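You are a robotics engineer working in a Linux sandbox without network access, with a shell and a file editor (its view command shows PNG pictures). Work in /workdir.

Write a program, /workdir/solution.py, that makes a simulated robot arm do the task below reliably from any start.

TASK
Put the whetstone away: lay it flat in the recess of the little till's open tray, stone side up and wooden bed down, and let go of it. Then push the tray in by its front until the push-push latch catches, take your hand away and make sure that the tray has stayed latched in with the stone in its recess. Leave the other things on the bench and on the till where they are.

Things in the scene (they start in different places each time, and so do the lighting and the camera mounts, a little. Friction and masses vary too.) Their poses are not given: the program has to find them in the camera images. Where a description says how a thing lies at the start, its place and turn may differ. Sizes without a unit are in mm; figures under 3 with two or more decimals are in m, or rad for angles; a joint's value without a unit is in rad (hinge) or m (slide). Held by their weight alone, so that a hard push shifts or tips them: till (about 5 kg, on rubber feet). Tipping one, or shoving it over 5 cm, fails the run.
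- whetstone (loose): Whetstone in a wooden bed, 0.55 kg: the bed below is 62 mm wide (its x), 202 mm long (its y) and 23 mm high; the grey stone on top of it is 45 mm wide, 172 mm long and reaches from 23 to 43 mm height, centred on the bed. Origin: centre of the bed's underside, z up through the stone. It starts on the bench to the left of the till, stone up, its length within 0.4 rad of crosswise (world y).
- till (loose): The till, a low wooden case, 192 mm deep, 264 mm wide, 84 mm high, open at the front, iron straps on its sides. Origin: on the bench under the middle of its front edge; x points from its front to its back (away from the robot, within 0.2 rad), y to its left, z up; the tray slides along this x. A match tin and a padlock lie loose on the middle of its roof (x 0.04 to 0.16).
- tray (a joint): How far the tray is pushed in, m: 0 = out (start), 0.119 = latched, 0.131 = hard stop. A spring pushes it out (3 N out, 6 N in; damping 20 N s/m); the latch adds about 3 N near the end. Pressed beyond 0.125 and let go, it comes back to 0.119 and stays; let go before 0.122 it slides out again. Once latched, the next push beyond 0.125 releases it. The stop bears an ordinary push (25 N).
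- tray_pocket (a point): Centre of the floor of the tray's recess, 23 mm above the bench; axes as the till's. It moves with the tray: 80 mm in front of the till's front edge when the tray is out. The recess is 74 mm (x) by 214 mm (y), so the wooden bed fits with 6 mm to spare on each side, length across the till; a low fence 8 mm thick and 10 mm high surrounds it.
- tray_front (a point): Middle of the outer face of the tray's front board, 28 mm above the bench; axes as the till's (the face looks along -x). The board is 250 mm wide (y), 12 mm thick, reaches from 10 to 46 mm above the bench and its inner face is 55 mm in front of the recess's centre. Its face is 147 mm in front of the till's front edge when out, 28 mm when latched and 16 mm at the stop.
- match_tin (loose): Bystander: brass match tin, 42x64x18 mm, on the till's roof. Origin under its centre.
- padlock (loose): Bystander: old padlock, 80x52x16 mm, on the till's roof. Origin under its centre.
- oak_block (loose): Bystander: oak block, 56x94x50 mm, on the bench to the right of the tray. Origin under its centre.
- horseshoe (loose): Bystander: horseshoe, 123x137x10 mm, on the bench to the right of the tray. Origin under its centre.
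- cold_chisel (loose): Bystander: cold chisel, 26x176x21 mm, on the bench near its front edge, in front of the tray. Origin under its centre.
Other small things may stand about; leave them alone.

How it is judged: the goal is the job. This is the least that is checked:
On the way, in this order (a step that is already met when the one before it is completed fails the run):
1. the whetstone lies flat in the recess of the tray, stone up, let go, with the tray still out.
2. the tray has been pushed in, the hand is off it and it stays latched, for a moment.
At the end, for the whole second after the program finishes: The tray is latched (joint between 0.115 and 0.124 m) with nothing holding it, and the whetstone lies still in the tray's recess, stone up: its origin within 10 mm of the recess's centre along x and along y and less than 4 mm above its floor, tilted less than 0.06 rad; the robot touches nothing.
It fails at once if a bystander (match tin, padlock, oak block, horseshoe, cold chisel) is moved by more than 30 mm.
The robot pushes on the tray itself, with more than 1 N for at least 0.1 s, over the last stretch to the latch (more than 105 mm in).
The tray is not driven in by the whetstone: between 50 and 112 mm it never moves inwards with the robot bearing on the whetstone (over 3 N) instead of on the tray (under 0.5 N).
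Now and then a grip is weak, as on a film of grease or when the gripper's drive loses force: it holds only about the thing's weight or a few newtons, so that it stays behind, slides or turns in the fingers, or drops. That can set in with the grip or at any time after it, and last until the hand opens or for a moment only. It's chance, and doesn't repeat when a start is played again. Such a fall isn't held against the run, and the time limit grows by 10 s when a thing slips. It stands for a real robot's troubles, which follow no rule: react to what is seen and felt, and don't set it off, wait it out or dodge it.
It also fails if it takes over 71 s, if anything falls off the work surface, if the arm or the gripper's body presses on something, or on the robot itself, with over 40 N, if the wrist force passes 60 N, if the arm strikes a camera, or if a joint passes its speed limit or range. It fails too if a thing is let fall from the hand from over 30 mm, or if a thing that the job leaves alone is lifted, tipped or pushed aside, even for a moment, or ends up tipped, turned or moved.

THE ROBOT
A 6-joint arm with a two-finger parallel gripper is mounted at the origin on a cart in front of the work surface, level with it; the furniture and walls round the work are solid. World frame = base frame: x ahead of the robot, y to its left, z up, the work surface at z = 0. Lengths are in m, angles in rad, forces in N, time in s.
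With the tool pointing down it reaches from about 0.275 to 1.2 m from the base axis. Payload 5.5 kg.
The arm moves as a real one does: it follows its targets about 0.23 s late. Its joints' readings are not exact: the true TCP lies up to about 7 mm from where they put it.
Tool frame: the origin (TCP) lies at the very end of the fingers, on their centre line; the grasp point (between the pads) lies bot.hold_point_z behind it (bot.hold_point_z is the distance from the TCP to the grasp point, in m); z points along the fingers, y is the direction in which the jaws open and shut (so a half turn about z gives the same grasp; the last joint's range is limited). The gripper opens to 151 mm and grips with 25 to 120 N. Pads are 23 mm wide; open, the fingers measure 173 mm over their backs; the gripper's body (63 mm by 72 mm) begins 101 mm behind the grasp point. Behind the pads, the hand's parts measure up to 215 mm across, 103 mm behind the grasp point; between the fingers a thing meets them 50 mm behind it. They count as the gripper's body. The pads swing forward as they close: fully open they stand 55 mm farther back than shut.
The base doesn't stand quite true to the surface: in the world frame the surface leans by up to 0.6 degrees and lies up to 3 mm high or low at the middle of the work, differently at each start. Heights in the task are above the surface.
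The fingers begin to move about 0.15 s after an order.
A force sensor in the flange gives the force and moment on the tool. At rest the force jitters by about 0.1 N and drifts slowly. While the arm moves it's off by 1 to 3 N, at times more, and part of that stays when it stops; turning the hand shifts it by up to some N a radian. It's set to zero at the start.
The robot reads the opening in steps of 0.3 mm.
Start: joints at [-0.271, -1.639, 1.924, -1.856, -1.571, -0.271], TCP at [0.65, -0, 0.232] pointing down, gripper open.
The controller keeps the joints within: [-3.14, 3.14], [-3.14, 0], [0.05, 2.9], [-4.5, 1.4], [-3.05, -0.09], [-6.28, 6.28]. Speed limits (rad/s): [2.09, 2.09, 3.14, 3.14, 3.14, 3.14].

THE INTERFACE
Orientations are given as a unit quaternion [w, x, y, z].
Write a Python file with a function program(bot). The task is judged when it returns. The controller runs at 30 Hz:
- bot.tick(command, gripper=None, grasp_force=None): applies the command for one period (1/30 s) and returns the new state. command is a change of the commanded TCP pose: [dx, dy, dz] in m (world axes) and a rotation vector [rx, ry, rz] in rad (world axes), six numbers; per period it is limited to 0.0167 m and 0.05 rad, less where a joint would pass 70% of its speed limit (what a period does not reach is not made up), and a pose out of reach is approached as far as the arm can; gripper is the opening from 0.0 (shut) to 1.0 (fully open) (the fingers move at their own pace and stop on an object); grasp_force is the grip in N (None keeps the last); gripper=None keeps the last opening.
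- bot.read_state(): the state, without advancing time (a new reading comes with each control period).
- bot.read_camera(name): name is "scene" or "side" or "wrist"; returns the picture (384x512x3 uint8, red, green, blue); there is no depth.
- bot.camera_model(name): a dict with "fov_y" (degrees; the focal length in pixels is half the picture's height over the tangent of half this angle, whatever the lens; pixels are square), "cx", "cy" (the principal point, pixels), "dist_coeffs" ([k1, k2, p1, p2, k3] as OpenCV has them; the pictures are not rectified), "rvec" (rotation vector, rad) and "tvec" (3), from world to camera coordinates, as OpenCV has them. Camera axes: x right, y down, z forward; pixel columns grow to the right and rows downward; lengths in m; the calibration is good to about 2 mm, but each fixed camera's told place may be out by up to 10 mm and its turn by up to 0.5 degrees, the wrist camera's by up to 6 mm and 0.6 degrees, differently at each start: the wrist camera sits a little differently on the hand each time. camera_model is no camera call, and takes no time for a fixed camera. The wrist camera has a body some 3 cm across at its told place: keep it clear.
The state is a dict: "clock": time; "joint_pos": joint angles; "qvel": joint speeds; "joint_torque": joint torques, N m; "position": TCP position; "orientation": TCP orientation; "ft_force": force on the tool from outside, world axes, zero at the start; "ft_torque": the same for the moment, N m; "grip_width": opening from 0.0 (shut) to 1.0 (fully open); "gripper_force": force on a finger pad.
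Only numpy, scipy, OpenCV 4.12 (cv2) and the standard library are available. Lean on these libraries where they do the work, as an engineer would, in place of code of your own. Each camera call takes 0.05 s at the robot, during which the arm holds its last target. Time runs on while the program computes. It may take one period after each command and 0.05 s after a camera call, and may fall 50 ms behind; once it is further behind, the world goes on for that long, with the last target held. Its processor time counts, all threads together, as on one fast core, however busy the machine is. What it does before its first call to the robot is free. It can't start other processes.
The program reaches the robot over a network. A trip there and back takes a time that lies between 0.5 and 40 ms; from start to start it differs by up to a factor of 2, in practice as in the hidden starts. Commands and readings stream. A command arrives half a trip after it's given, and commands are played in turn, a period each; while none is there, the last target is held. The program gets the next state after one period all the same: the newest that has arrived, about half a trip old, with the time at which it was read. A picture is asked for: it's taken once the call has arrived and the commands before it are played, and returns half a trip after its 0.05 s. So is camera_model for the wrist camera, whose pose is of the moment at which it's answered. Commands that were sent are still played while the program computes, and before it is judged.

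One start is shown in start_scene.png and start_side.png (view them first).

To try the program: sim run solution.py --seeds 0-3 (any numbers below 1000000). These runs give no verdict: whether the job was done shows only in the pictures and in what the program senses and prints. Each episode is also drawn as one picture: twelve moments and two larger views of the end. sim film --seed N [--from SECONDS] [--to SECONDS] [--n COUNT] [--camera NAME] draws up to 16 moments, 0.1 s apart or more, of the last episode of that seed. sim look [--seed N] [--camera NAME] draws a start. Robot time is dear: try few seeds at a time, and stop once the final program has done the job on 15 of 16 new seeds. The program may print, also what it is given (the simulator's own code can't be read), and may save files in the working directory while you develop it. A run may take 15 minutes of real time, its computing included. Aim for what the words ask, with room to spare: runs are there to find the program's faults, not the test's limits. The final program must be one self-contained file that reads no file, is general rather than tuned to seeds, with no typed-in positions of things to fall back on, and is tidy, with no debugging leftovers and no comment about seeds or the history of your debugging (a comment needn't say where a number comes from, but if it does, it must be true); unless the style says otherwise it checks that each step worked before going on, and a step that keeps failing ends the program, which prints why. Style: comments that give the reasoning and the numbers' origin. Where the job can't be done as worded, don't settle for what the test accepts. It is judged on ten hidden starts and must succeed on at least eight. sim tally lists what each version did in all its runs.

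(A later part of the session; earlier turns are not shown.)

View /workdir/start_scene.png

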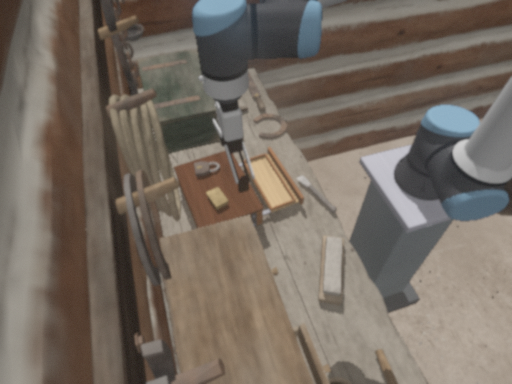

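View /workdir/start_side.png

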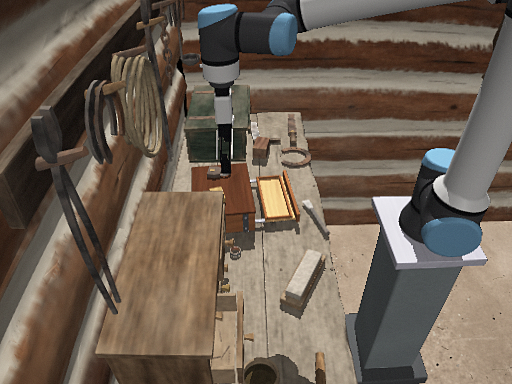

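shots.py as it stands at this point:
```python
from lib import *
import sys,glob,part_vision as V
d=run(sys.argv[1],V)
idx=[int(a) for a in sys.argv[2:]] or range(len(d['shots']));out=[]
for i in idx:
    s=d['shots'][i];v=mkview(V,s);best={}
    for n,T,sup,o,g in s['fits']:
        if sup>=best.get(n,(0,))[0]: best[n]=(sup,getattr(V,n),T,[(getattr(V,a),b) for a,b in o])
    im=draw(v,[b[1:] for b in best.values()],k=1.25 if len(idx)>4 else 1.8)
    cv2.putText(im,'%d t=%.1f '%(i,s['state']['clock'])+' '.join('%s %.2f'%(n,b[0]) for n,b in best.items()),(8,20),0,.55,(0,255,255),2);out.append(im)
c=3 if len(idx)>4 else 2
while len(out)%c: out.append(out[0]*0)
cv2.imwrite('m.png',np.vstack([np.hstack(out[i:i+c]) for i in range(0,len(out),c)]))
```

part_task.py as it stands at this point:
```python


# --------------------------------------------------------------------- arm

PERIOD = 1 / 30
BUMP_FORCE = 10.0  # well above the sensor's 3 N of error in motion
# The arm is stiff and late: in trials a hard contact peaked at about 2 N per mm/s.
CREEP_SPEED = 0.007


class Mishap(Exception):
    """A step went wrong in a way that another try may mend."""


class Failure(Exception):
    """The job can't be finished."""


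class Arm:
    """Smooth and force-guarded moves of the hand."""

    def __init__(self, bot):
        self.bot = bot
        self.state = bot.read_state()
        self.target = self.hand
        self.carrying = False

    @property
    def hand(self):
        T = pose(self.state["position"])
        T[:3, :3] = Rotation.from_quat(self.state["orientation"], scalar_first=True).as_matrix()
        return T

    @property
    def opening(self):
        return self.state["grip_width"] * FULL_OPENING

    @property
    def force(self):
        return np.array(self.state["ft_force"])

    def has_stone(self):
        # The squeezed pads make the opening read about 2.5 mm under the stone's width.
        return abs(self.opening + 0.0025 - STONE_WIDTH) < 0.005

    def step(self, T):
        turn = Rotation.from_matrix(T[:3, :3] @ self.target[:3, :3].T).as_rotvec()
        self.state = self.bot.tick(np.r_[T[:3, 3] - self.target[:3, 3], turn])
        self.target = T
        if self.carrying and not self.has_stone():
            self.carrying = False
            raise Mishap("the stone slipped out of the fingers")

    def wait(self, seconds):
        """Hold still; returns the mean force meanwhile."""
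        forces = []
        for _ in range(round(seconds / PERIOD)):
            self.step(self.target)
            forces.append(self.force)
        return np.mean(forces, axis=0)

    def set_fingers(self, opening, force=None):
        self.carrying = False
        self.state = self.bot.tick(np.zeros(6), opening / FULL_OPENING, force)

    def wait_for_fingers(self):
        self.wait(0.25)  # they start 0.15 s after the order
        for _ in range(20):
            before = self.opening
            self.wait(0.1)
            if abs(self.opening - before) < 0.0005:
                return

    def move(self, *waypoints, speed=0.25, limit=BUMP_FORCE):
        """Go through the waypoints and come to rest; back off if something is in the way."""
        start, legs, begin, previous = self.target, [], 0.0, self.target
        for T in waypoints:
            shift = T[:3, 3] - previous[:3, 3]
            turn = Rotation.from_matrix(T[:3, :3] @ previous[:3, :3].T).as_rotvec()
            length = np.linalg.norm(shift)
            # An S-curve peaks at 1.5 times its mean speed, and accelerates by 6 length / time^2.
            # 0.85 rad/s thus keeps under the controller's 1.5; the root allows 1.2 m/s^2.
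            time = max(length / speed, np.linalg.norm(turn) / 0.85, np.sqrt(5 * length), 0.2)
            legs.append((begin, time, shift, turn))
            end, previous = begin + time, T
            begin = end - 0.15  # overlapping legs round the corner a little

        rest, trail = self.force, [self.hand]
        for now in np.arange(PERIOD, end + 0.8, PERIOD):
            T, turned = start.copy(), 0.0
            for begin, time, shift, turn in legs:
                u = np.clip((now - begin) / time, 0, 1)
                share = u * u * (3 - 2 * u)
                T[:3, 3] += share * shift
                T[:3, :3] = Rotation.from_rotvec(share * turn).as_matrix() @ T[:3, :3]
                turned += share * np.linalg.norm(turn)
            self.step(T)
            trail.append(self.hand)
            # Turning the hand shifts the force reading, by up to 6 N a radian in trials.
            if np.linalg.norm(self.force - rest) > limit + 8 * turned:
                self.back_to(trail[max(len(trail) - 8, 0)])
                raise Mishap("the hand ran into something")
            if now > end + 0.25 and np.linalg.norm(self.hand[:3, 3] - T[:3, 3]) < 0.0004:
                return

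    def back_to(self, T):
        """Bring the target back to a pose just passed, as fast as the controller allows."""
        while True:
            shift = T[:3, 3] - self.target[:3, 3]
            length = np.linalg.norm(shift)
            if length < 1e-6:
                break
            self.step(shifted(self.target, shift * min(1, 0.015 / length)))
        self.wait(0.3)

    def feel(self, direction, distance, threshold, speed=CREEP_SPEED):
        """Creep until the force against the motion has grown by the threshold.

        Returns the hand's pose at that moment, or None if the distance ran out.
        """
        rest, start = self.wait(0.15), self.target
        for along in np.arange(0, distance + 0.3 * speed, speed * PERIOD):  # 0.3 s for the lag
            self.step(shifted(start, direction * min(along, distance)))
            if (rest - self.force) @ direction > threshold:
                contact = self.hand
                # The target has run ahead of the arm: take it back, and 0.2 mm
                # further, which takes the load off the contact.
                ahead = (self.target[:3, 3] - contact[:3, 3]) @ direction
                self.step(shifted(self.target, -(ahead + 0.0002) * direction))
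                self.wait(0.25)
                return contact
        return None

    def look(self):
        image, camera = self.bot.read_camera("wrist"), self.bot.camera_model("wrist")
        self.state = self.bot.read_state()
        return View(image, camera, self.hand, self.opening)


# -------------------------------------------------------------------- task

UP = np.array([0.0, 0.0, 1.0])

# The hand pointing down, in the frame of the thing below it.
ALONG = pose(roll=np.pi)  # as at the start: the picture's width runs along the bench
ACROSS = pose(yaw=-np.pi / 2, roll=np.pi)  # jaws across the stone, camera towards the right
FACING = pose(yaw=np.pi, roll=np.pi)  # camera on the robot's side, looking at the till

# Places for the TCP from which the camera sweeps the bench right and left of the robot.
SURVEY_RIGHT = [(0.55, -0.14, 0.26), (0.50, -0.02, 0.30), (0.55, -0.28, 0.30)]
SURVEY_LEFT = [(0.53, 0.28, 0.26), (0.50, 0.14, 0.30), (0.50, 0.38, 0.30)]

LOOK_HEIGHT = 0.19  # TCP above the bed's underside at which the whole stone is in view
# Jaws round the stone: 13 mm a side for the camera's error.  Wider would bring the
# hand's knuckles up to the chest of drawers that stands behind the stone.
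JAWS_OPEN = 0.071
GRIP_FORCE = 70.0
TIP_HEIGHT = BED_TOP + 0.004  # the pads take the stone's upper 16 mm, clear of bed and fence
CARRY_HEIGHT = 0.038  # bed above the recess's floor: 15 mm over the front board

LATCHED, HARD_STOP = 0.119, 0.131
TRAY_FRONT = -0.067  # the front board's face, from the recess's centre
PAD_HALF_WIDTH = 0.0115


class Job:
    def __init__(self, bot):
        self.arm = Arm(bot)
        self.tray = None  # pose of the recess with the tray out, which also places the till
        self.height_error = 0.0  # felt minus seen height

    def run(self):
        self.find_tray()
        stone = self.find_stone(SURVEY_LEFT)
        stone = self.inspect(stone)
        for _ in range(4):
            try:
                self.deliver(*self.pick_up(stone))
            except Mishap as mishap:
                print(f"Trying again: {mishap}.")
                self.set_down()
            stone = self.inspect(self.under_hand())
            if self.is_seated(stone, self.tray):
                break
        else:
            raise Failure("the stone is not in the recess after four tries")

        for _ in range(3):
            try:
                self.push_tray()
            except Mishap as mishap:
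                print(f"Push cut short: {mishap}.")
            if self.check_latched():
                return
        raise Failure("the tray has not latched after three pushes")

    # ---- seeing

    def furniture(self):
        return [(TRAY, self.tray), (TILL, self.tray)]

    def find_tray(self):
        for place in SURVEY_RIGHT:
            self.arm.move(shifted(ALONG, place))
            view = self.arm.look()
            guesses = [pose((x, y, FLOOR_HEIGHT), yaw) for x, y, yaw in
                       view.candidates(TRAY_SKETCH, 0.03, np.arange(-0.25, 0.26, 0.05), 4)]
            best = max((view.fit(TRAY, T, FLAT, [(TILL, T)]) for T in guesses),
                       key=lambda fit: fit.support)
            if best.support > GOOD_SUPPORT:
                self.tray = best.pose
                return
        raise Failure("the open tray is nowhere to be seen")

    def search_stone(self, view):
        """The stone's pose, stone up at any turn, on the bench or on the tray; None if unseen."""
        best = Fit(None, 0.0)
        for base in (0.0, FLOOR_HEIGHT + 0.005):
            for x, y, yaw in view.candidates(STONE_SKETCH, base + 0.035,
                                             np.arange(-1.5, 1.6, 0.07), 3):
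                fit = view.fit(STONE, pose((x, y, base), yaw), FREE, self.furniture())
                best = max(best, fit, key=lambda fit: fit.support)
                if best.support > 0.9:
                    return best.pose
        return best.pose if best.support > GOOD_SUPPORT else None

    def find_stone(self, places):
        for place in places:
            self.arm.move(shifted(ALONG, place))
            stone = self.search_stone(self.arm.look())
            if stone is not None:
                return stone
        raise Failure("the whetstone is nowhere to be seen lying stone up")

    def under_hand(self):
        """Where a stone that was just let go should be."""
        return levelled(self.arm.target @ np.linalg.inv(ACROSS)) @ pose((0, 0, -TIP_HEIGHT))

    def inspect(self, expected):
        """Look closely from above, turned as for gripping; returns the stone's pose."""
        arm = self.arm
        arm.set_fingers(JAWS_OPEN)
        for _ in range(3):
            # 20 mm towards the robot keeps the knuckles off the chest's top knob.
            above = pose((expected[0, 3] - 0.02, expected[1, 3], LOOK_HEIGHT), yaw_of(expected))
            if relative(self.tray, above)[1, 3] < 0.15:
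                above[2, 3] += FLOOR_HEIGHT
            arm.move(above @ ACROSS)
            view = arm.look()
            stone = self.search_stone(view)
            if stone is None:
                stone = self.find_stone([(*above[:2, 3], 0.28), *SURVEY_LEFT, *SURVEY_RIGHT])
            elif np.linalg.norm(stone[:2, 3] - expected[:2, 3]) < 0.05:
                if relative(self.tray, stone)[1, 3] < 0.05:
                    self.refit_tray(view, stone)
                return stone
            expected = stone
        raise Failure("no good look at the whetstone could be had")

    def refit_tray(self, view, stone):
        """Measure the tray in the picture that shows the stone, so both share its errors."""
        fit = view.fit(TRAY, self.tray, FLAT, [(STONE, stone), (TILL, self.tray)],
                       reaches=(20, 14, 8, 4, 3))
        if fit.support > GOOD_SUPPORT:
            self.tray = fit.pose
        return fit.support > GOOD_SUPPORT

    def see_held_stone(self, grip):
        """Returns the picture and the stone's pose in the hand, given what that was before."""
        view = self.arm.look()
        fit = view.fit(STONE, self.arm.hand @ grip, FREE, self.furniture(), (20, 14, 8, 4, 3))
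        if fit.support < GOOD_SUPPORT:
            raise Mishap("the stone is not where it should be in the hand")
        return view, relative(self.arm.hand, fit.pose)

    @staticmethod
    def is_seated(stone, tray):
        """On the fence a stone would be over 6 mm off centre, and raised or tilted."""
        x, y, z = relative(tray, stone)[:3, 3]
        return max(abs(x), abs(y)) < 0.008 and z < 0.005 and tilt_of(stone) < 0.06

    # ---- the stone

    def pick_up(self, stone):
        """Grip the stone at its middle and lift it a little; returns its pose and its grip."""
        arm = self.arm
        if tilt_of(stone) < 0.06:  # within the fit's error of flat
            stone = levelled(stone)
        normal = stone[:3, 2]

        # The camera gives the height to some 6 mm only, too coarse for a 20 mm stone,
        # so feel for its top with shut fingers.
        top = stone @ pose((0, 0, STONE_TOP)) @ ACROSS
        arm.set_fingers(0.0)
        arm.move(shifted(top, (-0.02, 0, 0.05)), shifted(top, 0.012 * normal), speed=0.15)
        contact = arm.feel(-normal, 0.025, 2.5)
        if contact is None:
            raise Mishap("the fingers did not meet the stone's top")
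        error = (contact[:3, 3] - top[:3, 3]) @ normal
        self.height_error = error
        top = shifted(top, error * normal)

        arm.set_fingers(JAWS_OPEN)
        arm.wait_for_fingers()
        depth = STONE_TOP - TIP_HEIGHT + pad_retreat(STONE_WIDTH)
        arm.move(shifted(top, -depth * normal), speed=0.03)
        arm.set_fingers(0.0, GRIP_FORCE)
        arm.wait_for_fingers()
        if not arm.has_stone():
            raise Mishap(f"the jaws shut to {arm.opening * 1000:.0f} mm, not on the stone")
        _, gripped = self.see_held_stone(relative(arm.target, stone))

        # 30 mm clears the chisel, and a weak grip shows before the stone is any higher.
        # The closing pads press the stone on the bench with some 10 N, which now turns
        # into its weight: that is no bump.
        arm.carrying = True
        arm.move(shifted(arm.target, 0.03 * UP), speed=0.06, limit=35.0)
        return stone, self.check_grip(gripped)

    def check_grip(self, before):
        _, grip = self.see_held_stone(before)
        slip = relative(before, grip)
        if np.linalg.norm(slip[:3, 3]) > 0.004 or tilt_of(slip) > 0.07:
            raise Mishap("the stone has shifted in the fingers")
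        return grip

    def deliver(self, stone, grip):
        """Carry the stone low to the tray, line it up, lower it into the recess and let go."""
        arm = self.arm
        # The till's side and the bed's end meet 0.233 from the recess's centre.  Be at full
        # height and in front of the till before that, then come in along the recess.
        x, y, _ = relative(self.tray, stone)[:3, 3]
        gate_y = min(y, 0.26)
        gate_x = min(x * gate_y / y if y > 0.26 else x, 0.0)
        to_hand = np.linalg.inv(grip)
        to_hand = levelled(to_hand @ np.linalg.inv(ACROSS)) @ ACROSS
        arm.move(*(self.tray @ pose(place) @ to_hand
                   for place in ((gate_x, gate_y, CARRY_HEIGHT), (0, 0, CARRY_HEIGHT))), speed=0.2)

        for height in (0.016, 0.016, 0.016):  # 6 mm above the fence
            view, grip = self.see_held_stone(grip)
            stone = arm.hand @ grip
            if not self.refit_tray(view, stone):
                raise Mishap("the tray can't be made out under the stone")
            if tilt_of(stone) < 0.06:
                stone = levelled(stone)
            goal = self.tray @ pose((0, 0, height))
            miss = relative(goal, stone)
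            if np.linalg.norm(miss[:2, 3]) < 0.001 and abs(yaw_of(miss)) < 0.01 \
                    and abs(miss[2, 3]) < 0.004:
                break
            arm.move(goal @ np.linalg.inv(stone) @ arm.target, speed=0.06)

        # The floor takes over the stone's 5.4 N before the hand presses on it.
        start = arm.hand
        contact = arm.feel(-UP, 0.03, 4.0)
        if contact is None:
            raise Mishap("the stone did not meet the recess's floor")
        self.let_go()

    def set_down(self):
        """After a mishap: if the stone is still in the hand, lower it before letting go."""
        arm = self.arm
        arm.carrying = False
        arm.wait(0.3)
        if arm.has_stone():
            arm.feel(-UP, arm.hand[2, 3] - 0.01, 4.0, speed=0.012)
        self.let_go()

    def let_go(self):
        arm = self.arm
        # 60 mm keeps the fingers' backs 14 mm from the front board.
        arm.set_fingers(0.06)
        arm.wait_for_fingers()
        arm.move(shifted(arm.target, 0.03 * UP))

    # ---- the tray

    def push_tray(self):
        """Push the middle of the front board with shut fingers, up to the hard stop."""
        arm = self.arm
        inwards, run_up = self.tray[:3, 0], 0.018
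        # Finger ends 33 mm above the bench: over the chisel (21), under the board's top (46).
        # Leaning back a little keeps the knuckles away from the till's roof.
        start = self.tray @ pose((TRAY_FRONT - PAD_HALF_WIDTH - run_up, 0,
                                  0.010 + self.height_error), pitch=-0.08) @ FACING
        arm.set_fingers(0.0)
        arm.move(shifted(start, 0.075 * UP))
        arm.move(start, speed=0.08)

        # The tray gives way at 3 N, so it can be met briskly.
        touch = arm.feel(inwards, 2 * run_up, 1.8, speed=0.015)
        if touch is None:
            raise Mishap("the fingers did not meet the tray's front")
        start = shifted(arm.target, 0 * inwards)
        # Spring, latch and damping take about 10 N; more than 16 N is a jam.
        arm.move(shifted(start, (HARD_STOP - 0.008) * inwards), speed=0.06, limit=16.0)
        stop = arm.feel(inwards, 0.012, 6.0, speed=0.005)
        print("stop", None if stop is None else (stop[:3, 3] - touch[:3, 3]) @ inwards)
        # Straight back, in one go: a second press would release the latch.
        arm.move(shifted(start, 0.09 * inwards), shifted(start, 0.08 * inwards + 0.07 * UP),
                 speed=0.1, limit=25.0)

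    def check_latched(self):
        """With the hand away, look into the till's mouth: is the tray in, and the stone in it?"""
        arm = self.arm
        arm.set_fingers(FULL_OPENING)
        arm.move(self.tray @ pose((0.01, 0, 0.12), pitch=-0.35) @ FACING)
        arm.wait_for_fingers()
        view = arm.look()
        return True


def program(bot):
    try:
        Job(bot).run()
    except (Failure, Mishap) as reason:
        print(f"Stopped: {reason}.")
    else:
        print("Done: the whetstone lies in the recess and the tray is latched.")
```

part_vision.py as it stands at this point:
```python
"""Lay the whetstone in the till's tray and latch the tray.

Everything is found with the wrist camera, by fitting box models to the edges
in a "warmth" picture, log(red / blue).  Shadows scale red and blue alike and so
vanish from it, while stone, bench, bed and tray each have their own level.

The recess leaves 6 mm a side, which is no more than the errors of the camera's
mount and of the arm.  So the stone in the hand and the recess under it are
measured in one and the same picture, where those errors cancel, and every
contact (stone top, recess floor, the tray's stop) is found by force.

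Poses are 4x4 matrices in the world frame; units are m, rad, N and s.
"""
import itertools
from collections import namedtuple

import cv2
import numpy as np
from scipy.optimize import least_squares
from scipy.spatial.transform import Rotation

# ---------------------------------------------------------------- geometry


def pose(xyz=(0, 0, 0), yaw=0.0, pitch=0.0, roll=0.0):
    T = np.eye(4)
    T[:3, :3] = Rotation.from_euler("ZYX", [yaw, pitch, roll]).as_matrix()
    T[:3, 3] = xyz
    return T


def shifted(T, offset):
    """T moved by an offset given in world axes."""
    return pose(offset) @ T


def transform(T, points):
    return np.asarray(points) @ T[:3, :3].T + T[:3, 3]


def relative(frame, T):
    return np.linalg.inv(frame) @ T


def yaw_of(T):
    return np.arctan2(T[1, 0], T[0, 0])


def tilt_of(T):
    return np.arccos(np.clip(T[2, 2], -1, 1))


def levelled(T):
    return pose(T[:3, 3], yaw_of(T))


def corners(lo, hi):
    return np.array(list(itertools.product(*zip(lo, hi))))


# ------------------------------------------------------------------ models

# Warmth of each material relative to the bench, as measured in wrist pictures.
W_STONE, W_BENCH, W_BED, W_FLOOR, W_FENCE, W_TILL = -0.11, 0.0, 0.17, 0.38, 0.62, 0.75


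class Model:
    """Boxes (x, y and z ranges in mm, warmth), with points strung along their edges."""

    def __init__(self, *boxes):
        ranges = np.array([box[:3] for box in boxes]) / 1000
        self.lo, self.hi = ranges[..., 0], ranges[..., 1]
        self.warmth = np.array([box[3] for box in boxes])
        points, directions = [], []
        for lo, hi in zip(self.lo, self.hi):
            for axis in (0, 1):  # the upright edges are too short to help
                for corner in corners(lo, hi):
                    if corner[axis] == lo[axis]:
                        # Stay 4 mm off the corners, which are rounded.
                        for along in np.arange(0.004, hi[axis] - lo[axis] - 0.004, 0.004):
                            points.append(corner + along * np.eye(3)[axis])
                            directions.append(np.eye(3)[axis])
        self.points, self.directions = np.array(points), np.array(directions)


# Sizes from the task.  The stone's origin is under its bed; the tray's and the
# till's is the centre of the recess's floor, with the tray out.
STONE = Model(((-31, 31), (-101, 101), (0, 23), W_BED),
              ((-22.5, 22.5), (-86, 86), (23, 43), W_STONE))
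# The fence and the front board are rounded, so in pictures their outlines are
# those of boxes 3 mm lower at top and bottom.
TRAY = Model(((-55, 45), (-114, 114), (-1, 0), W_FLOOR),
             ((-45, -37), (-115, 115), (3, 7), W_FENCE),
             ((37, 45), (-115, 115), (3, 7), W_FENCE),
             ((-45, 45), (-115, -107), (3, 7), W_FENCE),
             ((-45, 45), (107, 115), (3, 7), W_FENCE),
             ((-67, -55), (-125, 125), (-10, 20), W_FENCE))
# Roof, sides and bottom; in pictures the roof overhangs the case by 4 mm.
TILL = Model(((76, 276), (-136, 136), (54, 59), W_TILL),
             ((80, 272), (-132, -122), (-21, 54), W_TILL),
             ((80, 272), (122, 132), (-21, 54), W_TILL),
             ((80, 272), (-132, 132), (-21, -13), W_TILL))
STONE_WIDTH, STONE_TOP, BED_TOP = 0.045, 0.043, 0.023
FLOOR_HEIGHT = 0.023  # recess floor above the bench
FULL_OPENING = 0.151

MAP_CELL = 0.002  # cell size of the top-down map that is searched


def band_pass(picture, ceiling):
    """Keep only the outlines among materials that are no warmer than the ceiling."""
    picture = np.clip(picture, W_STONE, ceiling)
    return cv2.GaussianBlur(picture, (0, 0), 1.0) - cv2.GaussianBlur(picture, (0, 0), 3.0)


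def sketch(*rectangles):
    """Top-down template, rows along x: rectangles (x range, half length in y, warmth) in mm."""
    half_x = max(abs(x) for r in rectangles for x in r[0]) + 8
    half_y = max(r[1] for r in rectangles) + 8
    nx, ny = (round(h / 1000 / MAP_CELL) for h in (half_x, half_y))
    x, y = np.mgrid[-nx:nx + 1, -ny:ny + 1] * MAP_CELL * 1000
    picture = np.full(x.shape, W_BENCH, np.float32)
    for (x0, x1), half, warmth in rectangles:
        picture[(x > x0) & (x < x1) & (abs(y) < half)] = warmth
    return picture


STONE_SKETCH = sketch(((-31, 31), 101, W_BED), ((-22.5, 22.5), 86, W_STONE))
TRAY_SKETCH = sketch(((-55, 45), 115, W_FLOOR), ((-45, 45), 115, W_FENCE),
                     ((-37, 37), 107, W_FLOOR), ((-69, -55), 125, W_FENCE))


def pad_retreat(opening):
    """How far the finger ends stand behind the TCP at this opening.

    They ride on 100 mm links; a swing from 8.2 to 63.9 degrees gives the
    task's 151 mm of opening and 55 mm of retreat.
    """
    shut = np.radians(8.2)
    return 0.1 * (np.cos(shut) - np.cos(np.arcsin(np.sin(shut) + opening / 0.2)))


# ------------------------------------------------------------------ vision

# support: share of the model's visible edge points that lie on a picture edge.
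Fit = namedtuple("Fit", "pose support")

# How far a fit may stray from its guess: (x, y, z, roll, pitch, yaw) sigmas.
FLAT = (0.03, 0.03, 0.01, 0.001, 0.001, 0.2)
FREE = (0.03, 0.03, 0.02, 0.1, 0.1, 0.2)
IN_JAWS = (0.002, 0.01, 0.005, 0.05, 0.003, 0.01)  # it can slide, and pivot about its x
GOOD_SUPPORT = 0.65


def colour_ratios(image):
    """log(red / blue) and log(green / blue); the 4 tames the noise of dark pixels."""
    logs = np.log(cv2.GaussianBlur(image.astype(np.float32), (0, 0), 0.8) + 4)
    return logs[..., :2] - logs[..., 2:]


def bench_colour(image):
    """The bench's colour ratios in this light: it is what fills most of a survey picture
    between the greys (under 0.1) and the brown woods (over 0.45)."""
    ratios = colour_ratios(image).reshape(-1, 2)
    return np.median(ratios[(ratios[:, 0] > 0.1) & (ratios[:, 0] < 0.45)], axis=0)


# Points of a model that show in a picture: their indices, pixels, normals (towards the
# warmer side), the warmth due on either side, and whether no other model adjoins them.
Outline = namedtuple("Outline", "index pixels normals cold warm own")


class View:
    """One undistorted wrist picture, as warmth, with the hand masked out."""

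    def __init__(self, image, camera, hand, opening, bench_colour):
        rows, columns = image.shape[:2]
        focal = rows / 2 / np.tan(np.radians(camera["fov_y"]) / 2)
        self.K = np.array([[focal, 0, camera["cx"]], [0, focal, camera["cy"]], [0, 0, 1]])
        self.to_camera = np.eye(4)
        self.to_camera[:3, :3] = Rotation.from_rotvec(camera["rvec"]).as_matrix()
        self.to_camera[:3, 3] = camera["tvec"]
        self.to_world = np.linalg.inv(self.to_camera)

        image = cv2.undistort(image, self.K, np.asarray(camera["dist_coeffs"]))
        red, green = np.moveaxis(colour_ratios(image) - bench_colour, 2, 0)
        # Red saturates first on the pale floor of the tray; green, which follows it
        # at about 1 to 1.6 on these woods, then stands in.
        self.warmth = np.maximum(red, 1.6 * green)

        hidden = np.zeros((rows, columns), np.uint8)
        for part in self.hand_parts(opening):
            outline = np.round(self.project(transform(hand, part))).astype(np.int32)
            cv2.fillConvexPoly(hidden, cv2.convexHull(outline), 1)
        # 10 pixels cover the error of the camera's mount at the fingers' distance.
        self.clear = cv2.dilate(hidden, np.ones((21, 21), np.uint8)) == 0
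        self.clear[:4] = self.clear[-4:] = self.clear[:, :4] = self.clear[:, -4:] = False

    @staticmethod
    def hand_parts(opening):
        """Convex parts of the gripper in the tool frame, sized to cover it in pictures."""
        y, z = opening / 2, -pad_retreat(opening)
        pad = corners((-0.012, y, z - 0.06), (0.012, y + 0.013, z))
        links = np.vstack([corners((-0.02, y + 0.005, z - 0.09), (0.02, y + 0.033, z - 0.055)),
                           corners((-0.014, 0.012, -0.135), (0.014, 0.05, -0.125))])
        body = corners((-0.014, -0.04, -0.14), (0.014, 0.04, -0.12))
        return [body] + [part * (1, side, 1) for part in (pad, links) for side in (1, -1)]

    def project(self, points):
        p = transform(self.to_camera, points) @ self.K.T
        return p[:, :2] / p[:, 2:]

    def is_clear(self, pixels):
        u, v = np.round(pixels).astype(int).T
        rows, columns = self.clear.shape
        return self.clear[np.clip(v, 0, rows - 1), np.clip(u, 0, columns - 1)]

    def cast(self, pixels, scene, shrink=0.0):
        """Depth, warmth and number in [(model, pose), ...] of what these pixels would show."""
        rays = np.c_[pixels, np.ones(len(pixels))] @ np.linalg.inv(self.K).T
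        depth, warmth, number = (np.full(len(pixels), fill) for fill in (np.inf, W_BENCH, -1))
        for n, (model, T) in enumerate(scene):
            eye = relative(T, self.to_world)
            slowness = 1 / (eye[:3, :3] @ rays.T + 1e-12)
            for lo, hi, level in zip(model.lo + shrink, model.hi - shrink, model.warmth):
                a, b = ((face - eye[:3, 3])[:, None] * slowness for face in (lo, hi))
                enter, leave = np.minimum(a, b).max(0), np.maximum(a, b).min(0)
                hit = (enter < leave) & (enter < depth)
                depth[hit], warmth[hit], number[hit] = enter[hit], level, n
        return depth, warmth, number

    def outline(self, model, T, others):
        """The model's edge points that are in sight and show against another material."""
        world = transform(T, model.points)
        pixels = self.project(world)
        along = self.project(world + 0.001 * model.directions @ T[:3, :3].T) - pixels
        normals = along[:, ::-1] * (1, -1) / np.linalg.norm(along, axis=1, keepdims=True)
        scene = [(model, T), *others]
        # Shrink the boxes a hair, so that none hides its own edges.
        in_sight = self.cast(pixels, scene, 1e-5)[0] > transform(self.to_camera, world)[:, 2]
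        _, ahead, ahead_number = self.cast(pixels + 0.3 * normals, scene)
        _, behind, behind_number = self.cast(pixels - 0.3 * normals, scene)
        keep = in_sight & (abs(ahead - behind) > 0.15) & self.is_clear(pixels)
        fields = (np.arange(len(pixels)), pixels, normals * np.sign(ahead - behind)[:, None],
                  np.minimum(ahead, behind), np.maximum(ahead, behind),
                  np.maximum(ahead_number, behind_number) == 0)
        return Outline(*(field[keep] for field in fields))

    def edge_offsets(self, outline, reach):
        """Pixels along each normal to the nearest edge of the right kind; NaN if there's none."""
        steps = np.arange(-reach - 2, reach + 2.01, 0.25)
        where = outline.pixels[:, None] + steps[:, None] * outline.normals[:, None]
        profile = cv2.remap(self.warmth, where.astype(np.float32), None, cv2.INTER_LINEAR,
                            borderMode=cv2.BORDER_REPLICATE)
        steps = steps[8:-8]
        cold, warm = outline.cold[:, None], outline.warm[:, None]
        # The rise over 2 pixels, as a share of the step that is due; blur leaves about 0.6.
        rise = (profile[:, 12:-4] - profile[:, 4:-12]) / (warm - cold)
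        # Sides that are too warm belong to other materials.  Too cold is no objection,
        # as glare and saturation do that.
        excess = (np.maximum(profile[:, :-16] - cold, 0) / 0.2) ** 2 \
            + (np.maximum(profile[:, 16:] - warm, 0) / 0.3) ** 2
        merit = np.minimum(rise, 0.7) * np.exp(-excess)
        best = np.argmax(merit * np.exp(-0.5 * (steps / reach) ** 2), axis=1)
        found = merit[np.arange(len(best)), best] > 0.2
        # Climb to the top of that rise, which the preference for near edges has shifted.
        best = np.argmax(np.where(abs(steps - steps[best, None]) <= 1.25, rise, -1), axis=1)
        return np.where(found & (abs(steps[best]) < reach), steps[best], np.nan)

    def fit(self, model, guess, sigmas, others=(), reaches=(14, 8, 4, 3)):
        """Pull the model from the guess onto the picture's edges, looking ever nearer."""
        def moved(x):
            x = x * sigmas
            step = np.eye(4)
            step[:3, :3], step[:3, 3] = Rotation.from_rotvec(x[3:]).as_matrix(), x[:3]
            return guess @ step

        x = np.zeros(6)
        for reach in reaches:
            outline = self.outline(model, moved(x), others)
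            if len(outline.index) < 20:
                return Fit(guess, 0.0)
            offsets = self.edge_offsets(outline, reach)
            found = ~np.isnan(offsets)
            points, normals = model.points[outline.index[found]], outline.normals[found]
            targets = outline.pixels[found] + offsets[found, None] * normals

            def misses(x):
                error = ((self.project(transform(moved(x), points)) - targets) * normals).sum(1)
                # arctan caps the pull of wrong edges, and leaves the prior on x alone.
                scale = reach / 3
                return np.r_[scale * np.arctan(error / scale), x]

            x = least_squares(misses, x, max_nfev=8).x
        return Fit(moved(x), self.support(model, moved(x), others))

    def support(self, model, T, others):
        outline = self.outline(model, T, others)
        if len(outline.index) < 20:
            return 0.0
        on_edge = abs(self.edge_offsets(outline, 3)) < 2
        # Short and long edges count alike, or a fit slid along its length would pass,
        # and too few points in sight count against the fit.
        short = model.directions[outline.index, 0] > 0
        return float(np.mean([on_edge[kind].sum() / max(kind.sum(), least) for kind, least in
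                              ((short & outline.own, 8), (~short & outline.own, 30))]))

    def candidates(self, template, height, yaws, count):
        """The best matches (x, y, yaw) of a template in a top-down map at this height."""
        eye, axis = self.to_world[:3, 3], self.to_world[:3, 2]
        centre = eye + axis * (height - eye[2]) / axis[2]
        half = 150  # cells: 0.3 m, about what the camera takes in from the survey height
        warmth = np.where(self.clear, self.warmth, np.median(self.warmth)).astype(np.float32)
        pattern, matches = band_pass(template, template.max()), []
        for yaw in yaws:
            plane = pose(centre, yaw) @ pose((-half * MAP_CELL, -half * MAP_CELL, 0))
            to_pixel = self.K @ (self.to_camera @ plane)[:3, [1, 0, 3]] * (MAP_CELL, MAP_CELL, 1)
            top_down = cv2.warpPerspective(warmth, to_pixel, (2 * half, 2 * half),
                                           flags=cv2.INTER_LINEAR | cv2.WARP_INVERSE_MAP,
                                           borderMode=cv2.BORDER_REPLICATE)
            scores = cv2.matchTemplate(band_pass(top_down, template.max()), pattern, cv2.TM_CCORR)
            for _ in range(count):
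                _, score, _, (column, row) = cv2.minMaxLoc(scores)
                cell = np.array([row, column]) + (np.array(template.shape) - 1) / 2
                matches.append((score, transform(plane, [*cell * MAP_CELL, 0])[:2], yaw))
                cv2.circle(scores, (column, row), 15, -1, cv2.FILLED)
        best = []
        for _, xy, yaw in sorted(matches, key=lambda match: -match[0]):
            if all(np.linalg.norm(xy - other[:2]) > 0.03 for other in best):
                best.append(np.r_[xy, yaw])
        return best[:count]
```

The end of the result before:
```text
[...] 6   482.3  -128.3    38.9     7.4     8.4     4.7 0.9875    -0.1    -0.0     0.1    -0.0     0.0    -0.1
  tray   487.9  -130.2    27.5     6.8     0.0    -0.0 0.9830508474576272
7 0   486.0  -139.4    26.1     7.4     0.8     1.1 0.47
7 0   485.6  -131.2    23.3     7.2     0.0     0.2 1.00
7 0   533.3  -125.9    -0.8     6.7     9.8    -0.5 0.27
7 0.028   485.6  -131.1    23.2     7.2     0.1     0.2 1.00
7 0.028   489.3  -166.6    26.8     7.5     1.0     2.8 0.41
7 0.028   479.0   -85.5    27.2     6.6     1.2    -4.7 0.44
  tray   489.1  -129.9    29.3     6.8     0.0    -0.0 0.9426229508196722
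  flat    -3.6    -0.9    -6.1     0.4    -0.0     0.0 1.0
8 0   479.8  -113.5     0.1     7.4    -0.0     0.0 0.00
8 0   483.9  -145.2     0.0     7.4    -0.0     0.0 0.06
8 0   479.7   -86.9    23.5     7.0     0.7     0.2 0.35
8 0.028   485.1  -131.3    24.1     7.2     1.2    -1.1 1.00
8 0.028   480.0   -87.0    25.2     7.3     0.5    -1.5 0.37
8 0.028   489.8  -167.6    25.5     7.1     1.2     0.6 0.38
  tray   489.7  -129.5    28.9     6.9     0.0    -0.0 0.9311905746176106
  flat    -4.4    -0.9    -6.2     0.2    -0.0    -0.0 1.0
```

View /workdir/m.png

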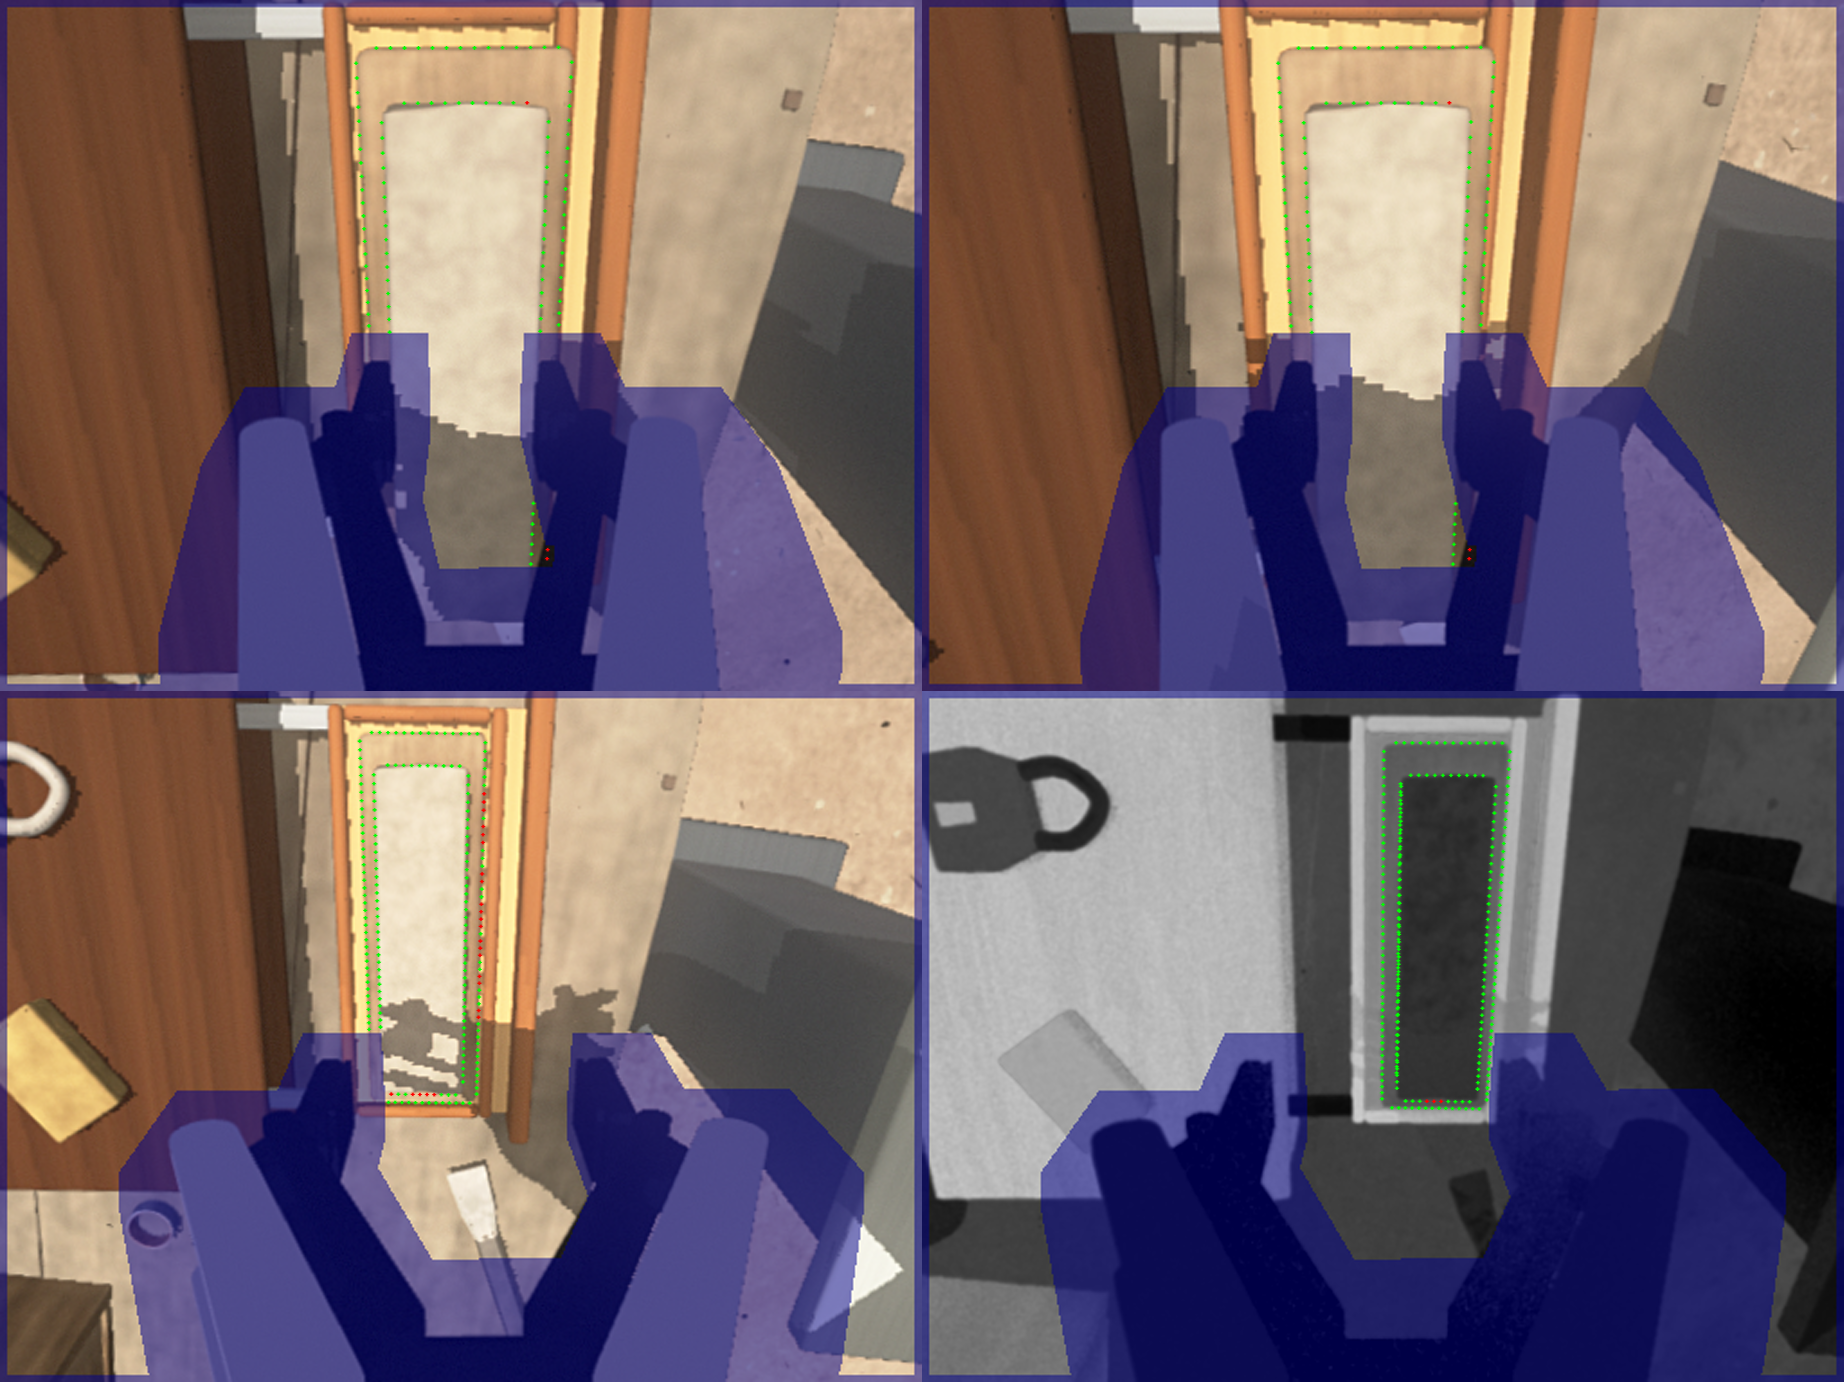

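```bash
cd /workdir; python3 - <<'E'
s=open('part_task.py').read()
def rep(a,b):
    global s
    assert s.count(a)==1,a
    s=s.replace(a,b)
def between(a,b,new):
    global s
    i=s.index(a);j=s.index(b,i);s=s[:i]+new+s[j:]
rep("        self.carrying = False\n\n    @property\n    def hand","        self.carrying = False\n        self.bench_colour = None\n\n    @property\n    def hand")
rep("        return View(image, camera, self.hand, self.opening)","""        if self.bench_colour is None:
            self.bench_colour = bench_colour(image)
        return View(image, camera, self.hand, self.opening, self.bench_colour)""")
rep('''            self.carrying = False
            raise Mishap("the stone slipped''','''            self.carrying = False
            # Up at once, lest the fingers come down on the fallen stone.
            self.step(shifted(self.target, 0.015 * UP))
            raise Mishap("the stone slipped''')
rep("UP = np.array([0.0, 0.0, 1.0])\n\n","")
rep("PERIOD = 1 / 30\n","UP = np.array([0.0, 0.0, 1.0])\nPERIOD = 1 / 30\n")
rep("< 0.005\n\n    def step","< 0.004\n\n    def step")
rep("arm.set_fingers(0.0, GRIP_FORCE)","arm.set_fingers(JAWS_GRIP, GRIP_FORCE)")
rep("GRIP_FORCE = 70.0","""# Not fully shut: should the stone fall, the pads would swing forward and stab it.
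JAWS_GRIP = 0.032
GRIP_FORCE = 70.0""")
between("    def see_held_stone","    @staticmethod",'''    def see_held_stone(self, view, expected, sigmas, reaches):
        """The stone's pose in the hand."""
        fit = view.fit(STONE, expected, sigmas, self.furniture(), reaches)
        if fit.support < GOOD_SUPPORT:
            raise Mishap("the stone is not where it should be in the hand")
        return relative(self.arm.hand, fit.pose)

''')
between("        _, gripped =","        # 30 mm clears",'''        # The jaws have centred the stone, which may thus be up to 13 mm from where it was seen.
        gripped = self.see_held_stone(arm.look(), stone, FLAT, (28, 14, 8, 4, 3))

''')
between("        return stone, self.check_grip","    def deliver",'''        grip = self.see_held_stone(arm.look(), arm.hand @ gripped, IN_JAWS, (8, 4, 3))
        slip = relative(gripped, grip)
        if np.linalg.norm(slip[:3, 3]) > 0.003 or tilt_of(slip) > 0.05:
            raise Mishap("the stone has shifted in the fingers")
        return stone, grip

''')
between("        for height in (0.016","        # The floor takes",'''        for _ in range(3):
            view = arm.look()
            grip = self.see_held_stone(view, arm.hand @ grip, IN_JAWS, (8, 4, 3))
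            stone = arm.hand @ grip
            if not self.refit_tray(view, stone):
                raise Mishap("the tray can't be made out under the stone")
            # If the stone hangs askew, it is its low end that must clear the fence.
            goal = self.tray @ pose((0, 0, HOVER_HEIGHT + 0.1 * tilt_of(stone)))
            miss = relative(goal, levelled(stone))
            if np.linalg.norm(miss[:2, 3]) < 0.001 and abs(miss[2, 3]) < 0.004 \\
                    and abs(yaw_of(miss)) < 0.01:
                break
            arm.move(goal @ np.linalg.inv(levelled(stone)) @ arm.target, speed=0.04)

''')
rep("        start = arm.hand\n        contact = arm.feel(-UP, 0.03, 4.0)","        contact = arm.feel(-UP, 0.035, 4.0)\n        print('lowered', relative(self.tray, contact @ grip)[:3,3])")
rep("\nLATCHED,","HOVER_HEIGHT = 0.016  # the same for the last look: 6 mm over the fence\n\nLATCHED,")
open('part_task.py','w').write(s)
E
cat part_vision.py part_task.py part_dev.py > dev.py; sim run dev.py --seeds 1 | tee out.txt; python3 shots.py $(grep -o 'r[0-9]*_' out.txt)
```

View /workdir/m.png

```text
seed 1: ran (39.53 s, 0.61 s of it while the program computed)
  peaks (forces smoothed over 0.04 s; joint_speed as a share of its limit): {'wrist_N': 17.56, 'joint_speed': 0.43}
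  printed:
         1.5 shot0 TRAY   484.4 -129.1   32.6    6.8    0.0   -0.0  s=0.96
         3.9 shot1 STONE  506.7  346.4   -4.9    4.7    2.0    2.2  s=1.00
      3.9 inspect
         6.2 shot2 STONE  517.3  345.6    0.7    4.8   -1.1   -0.8  s=1.00
      6.2 pick_up
        12.3 shot3 STONE  521.6  344.6    0.6    5.1   -0.0    0.0  s=0.99
        13.6 shot4 STONE  520.8  344.4   29.4    5.1    0.0    0.2  s=0.98
     13.6 deliver
        16.7 shot5 STONE  484.0 -128.4   70.0    6.9   -0.0    0.5  s=0.99
        16.7 shot5 TRAY   488.0 -130.5   28.5    6.8    0.0   -0.0  s=0.91
        18.2 shot6 STONE  488.0 -130.6   45.9    6.7    0.0    0.2  s=1.00
        18.2 shot6 TRAY   487.6 -130.4   28.4    6.9    0.1   -0.0  s=0.99
    lowered [ 0.00053133 -0.00030766 -0.00386103]
     22.0 let_go
     23.2 inspect
        24.6 shot7 STONE  490.4 -130.7   24.4    6.5   -0.6   -0.3  s=1.00
        24.6 shot7 TRAY   488.8 -130.0   29.2    6.9    0.1   -0.0  s=0.97
     24.6 push_tray
    stop 0.13194439521793766
     36.8 check_latched
    Done: the whetstone lies in the recess and the tray is latched.
    r2239530_629 herr 2.8
seed 1 drawn, picture: /workdir/pics/film_9_1.png
1 run
```

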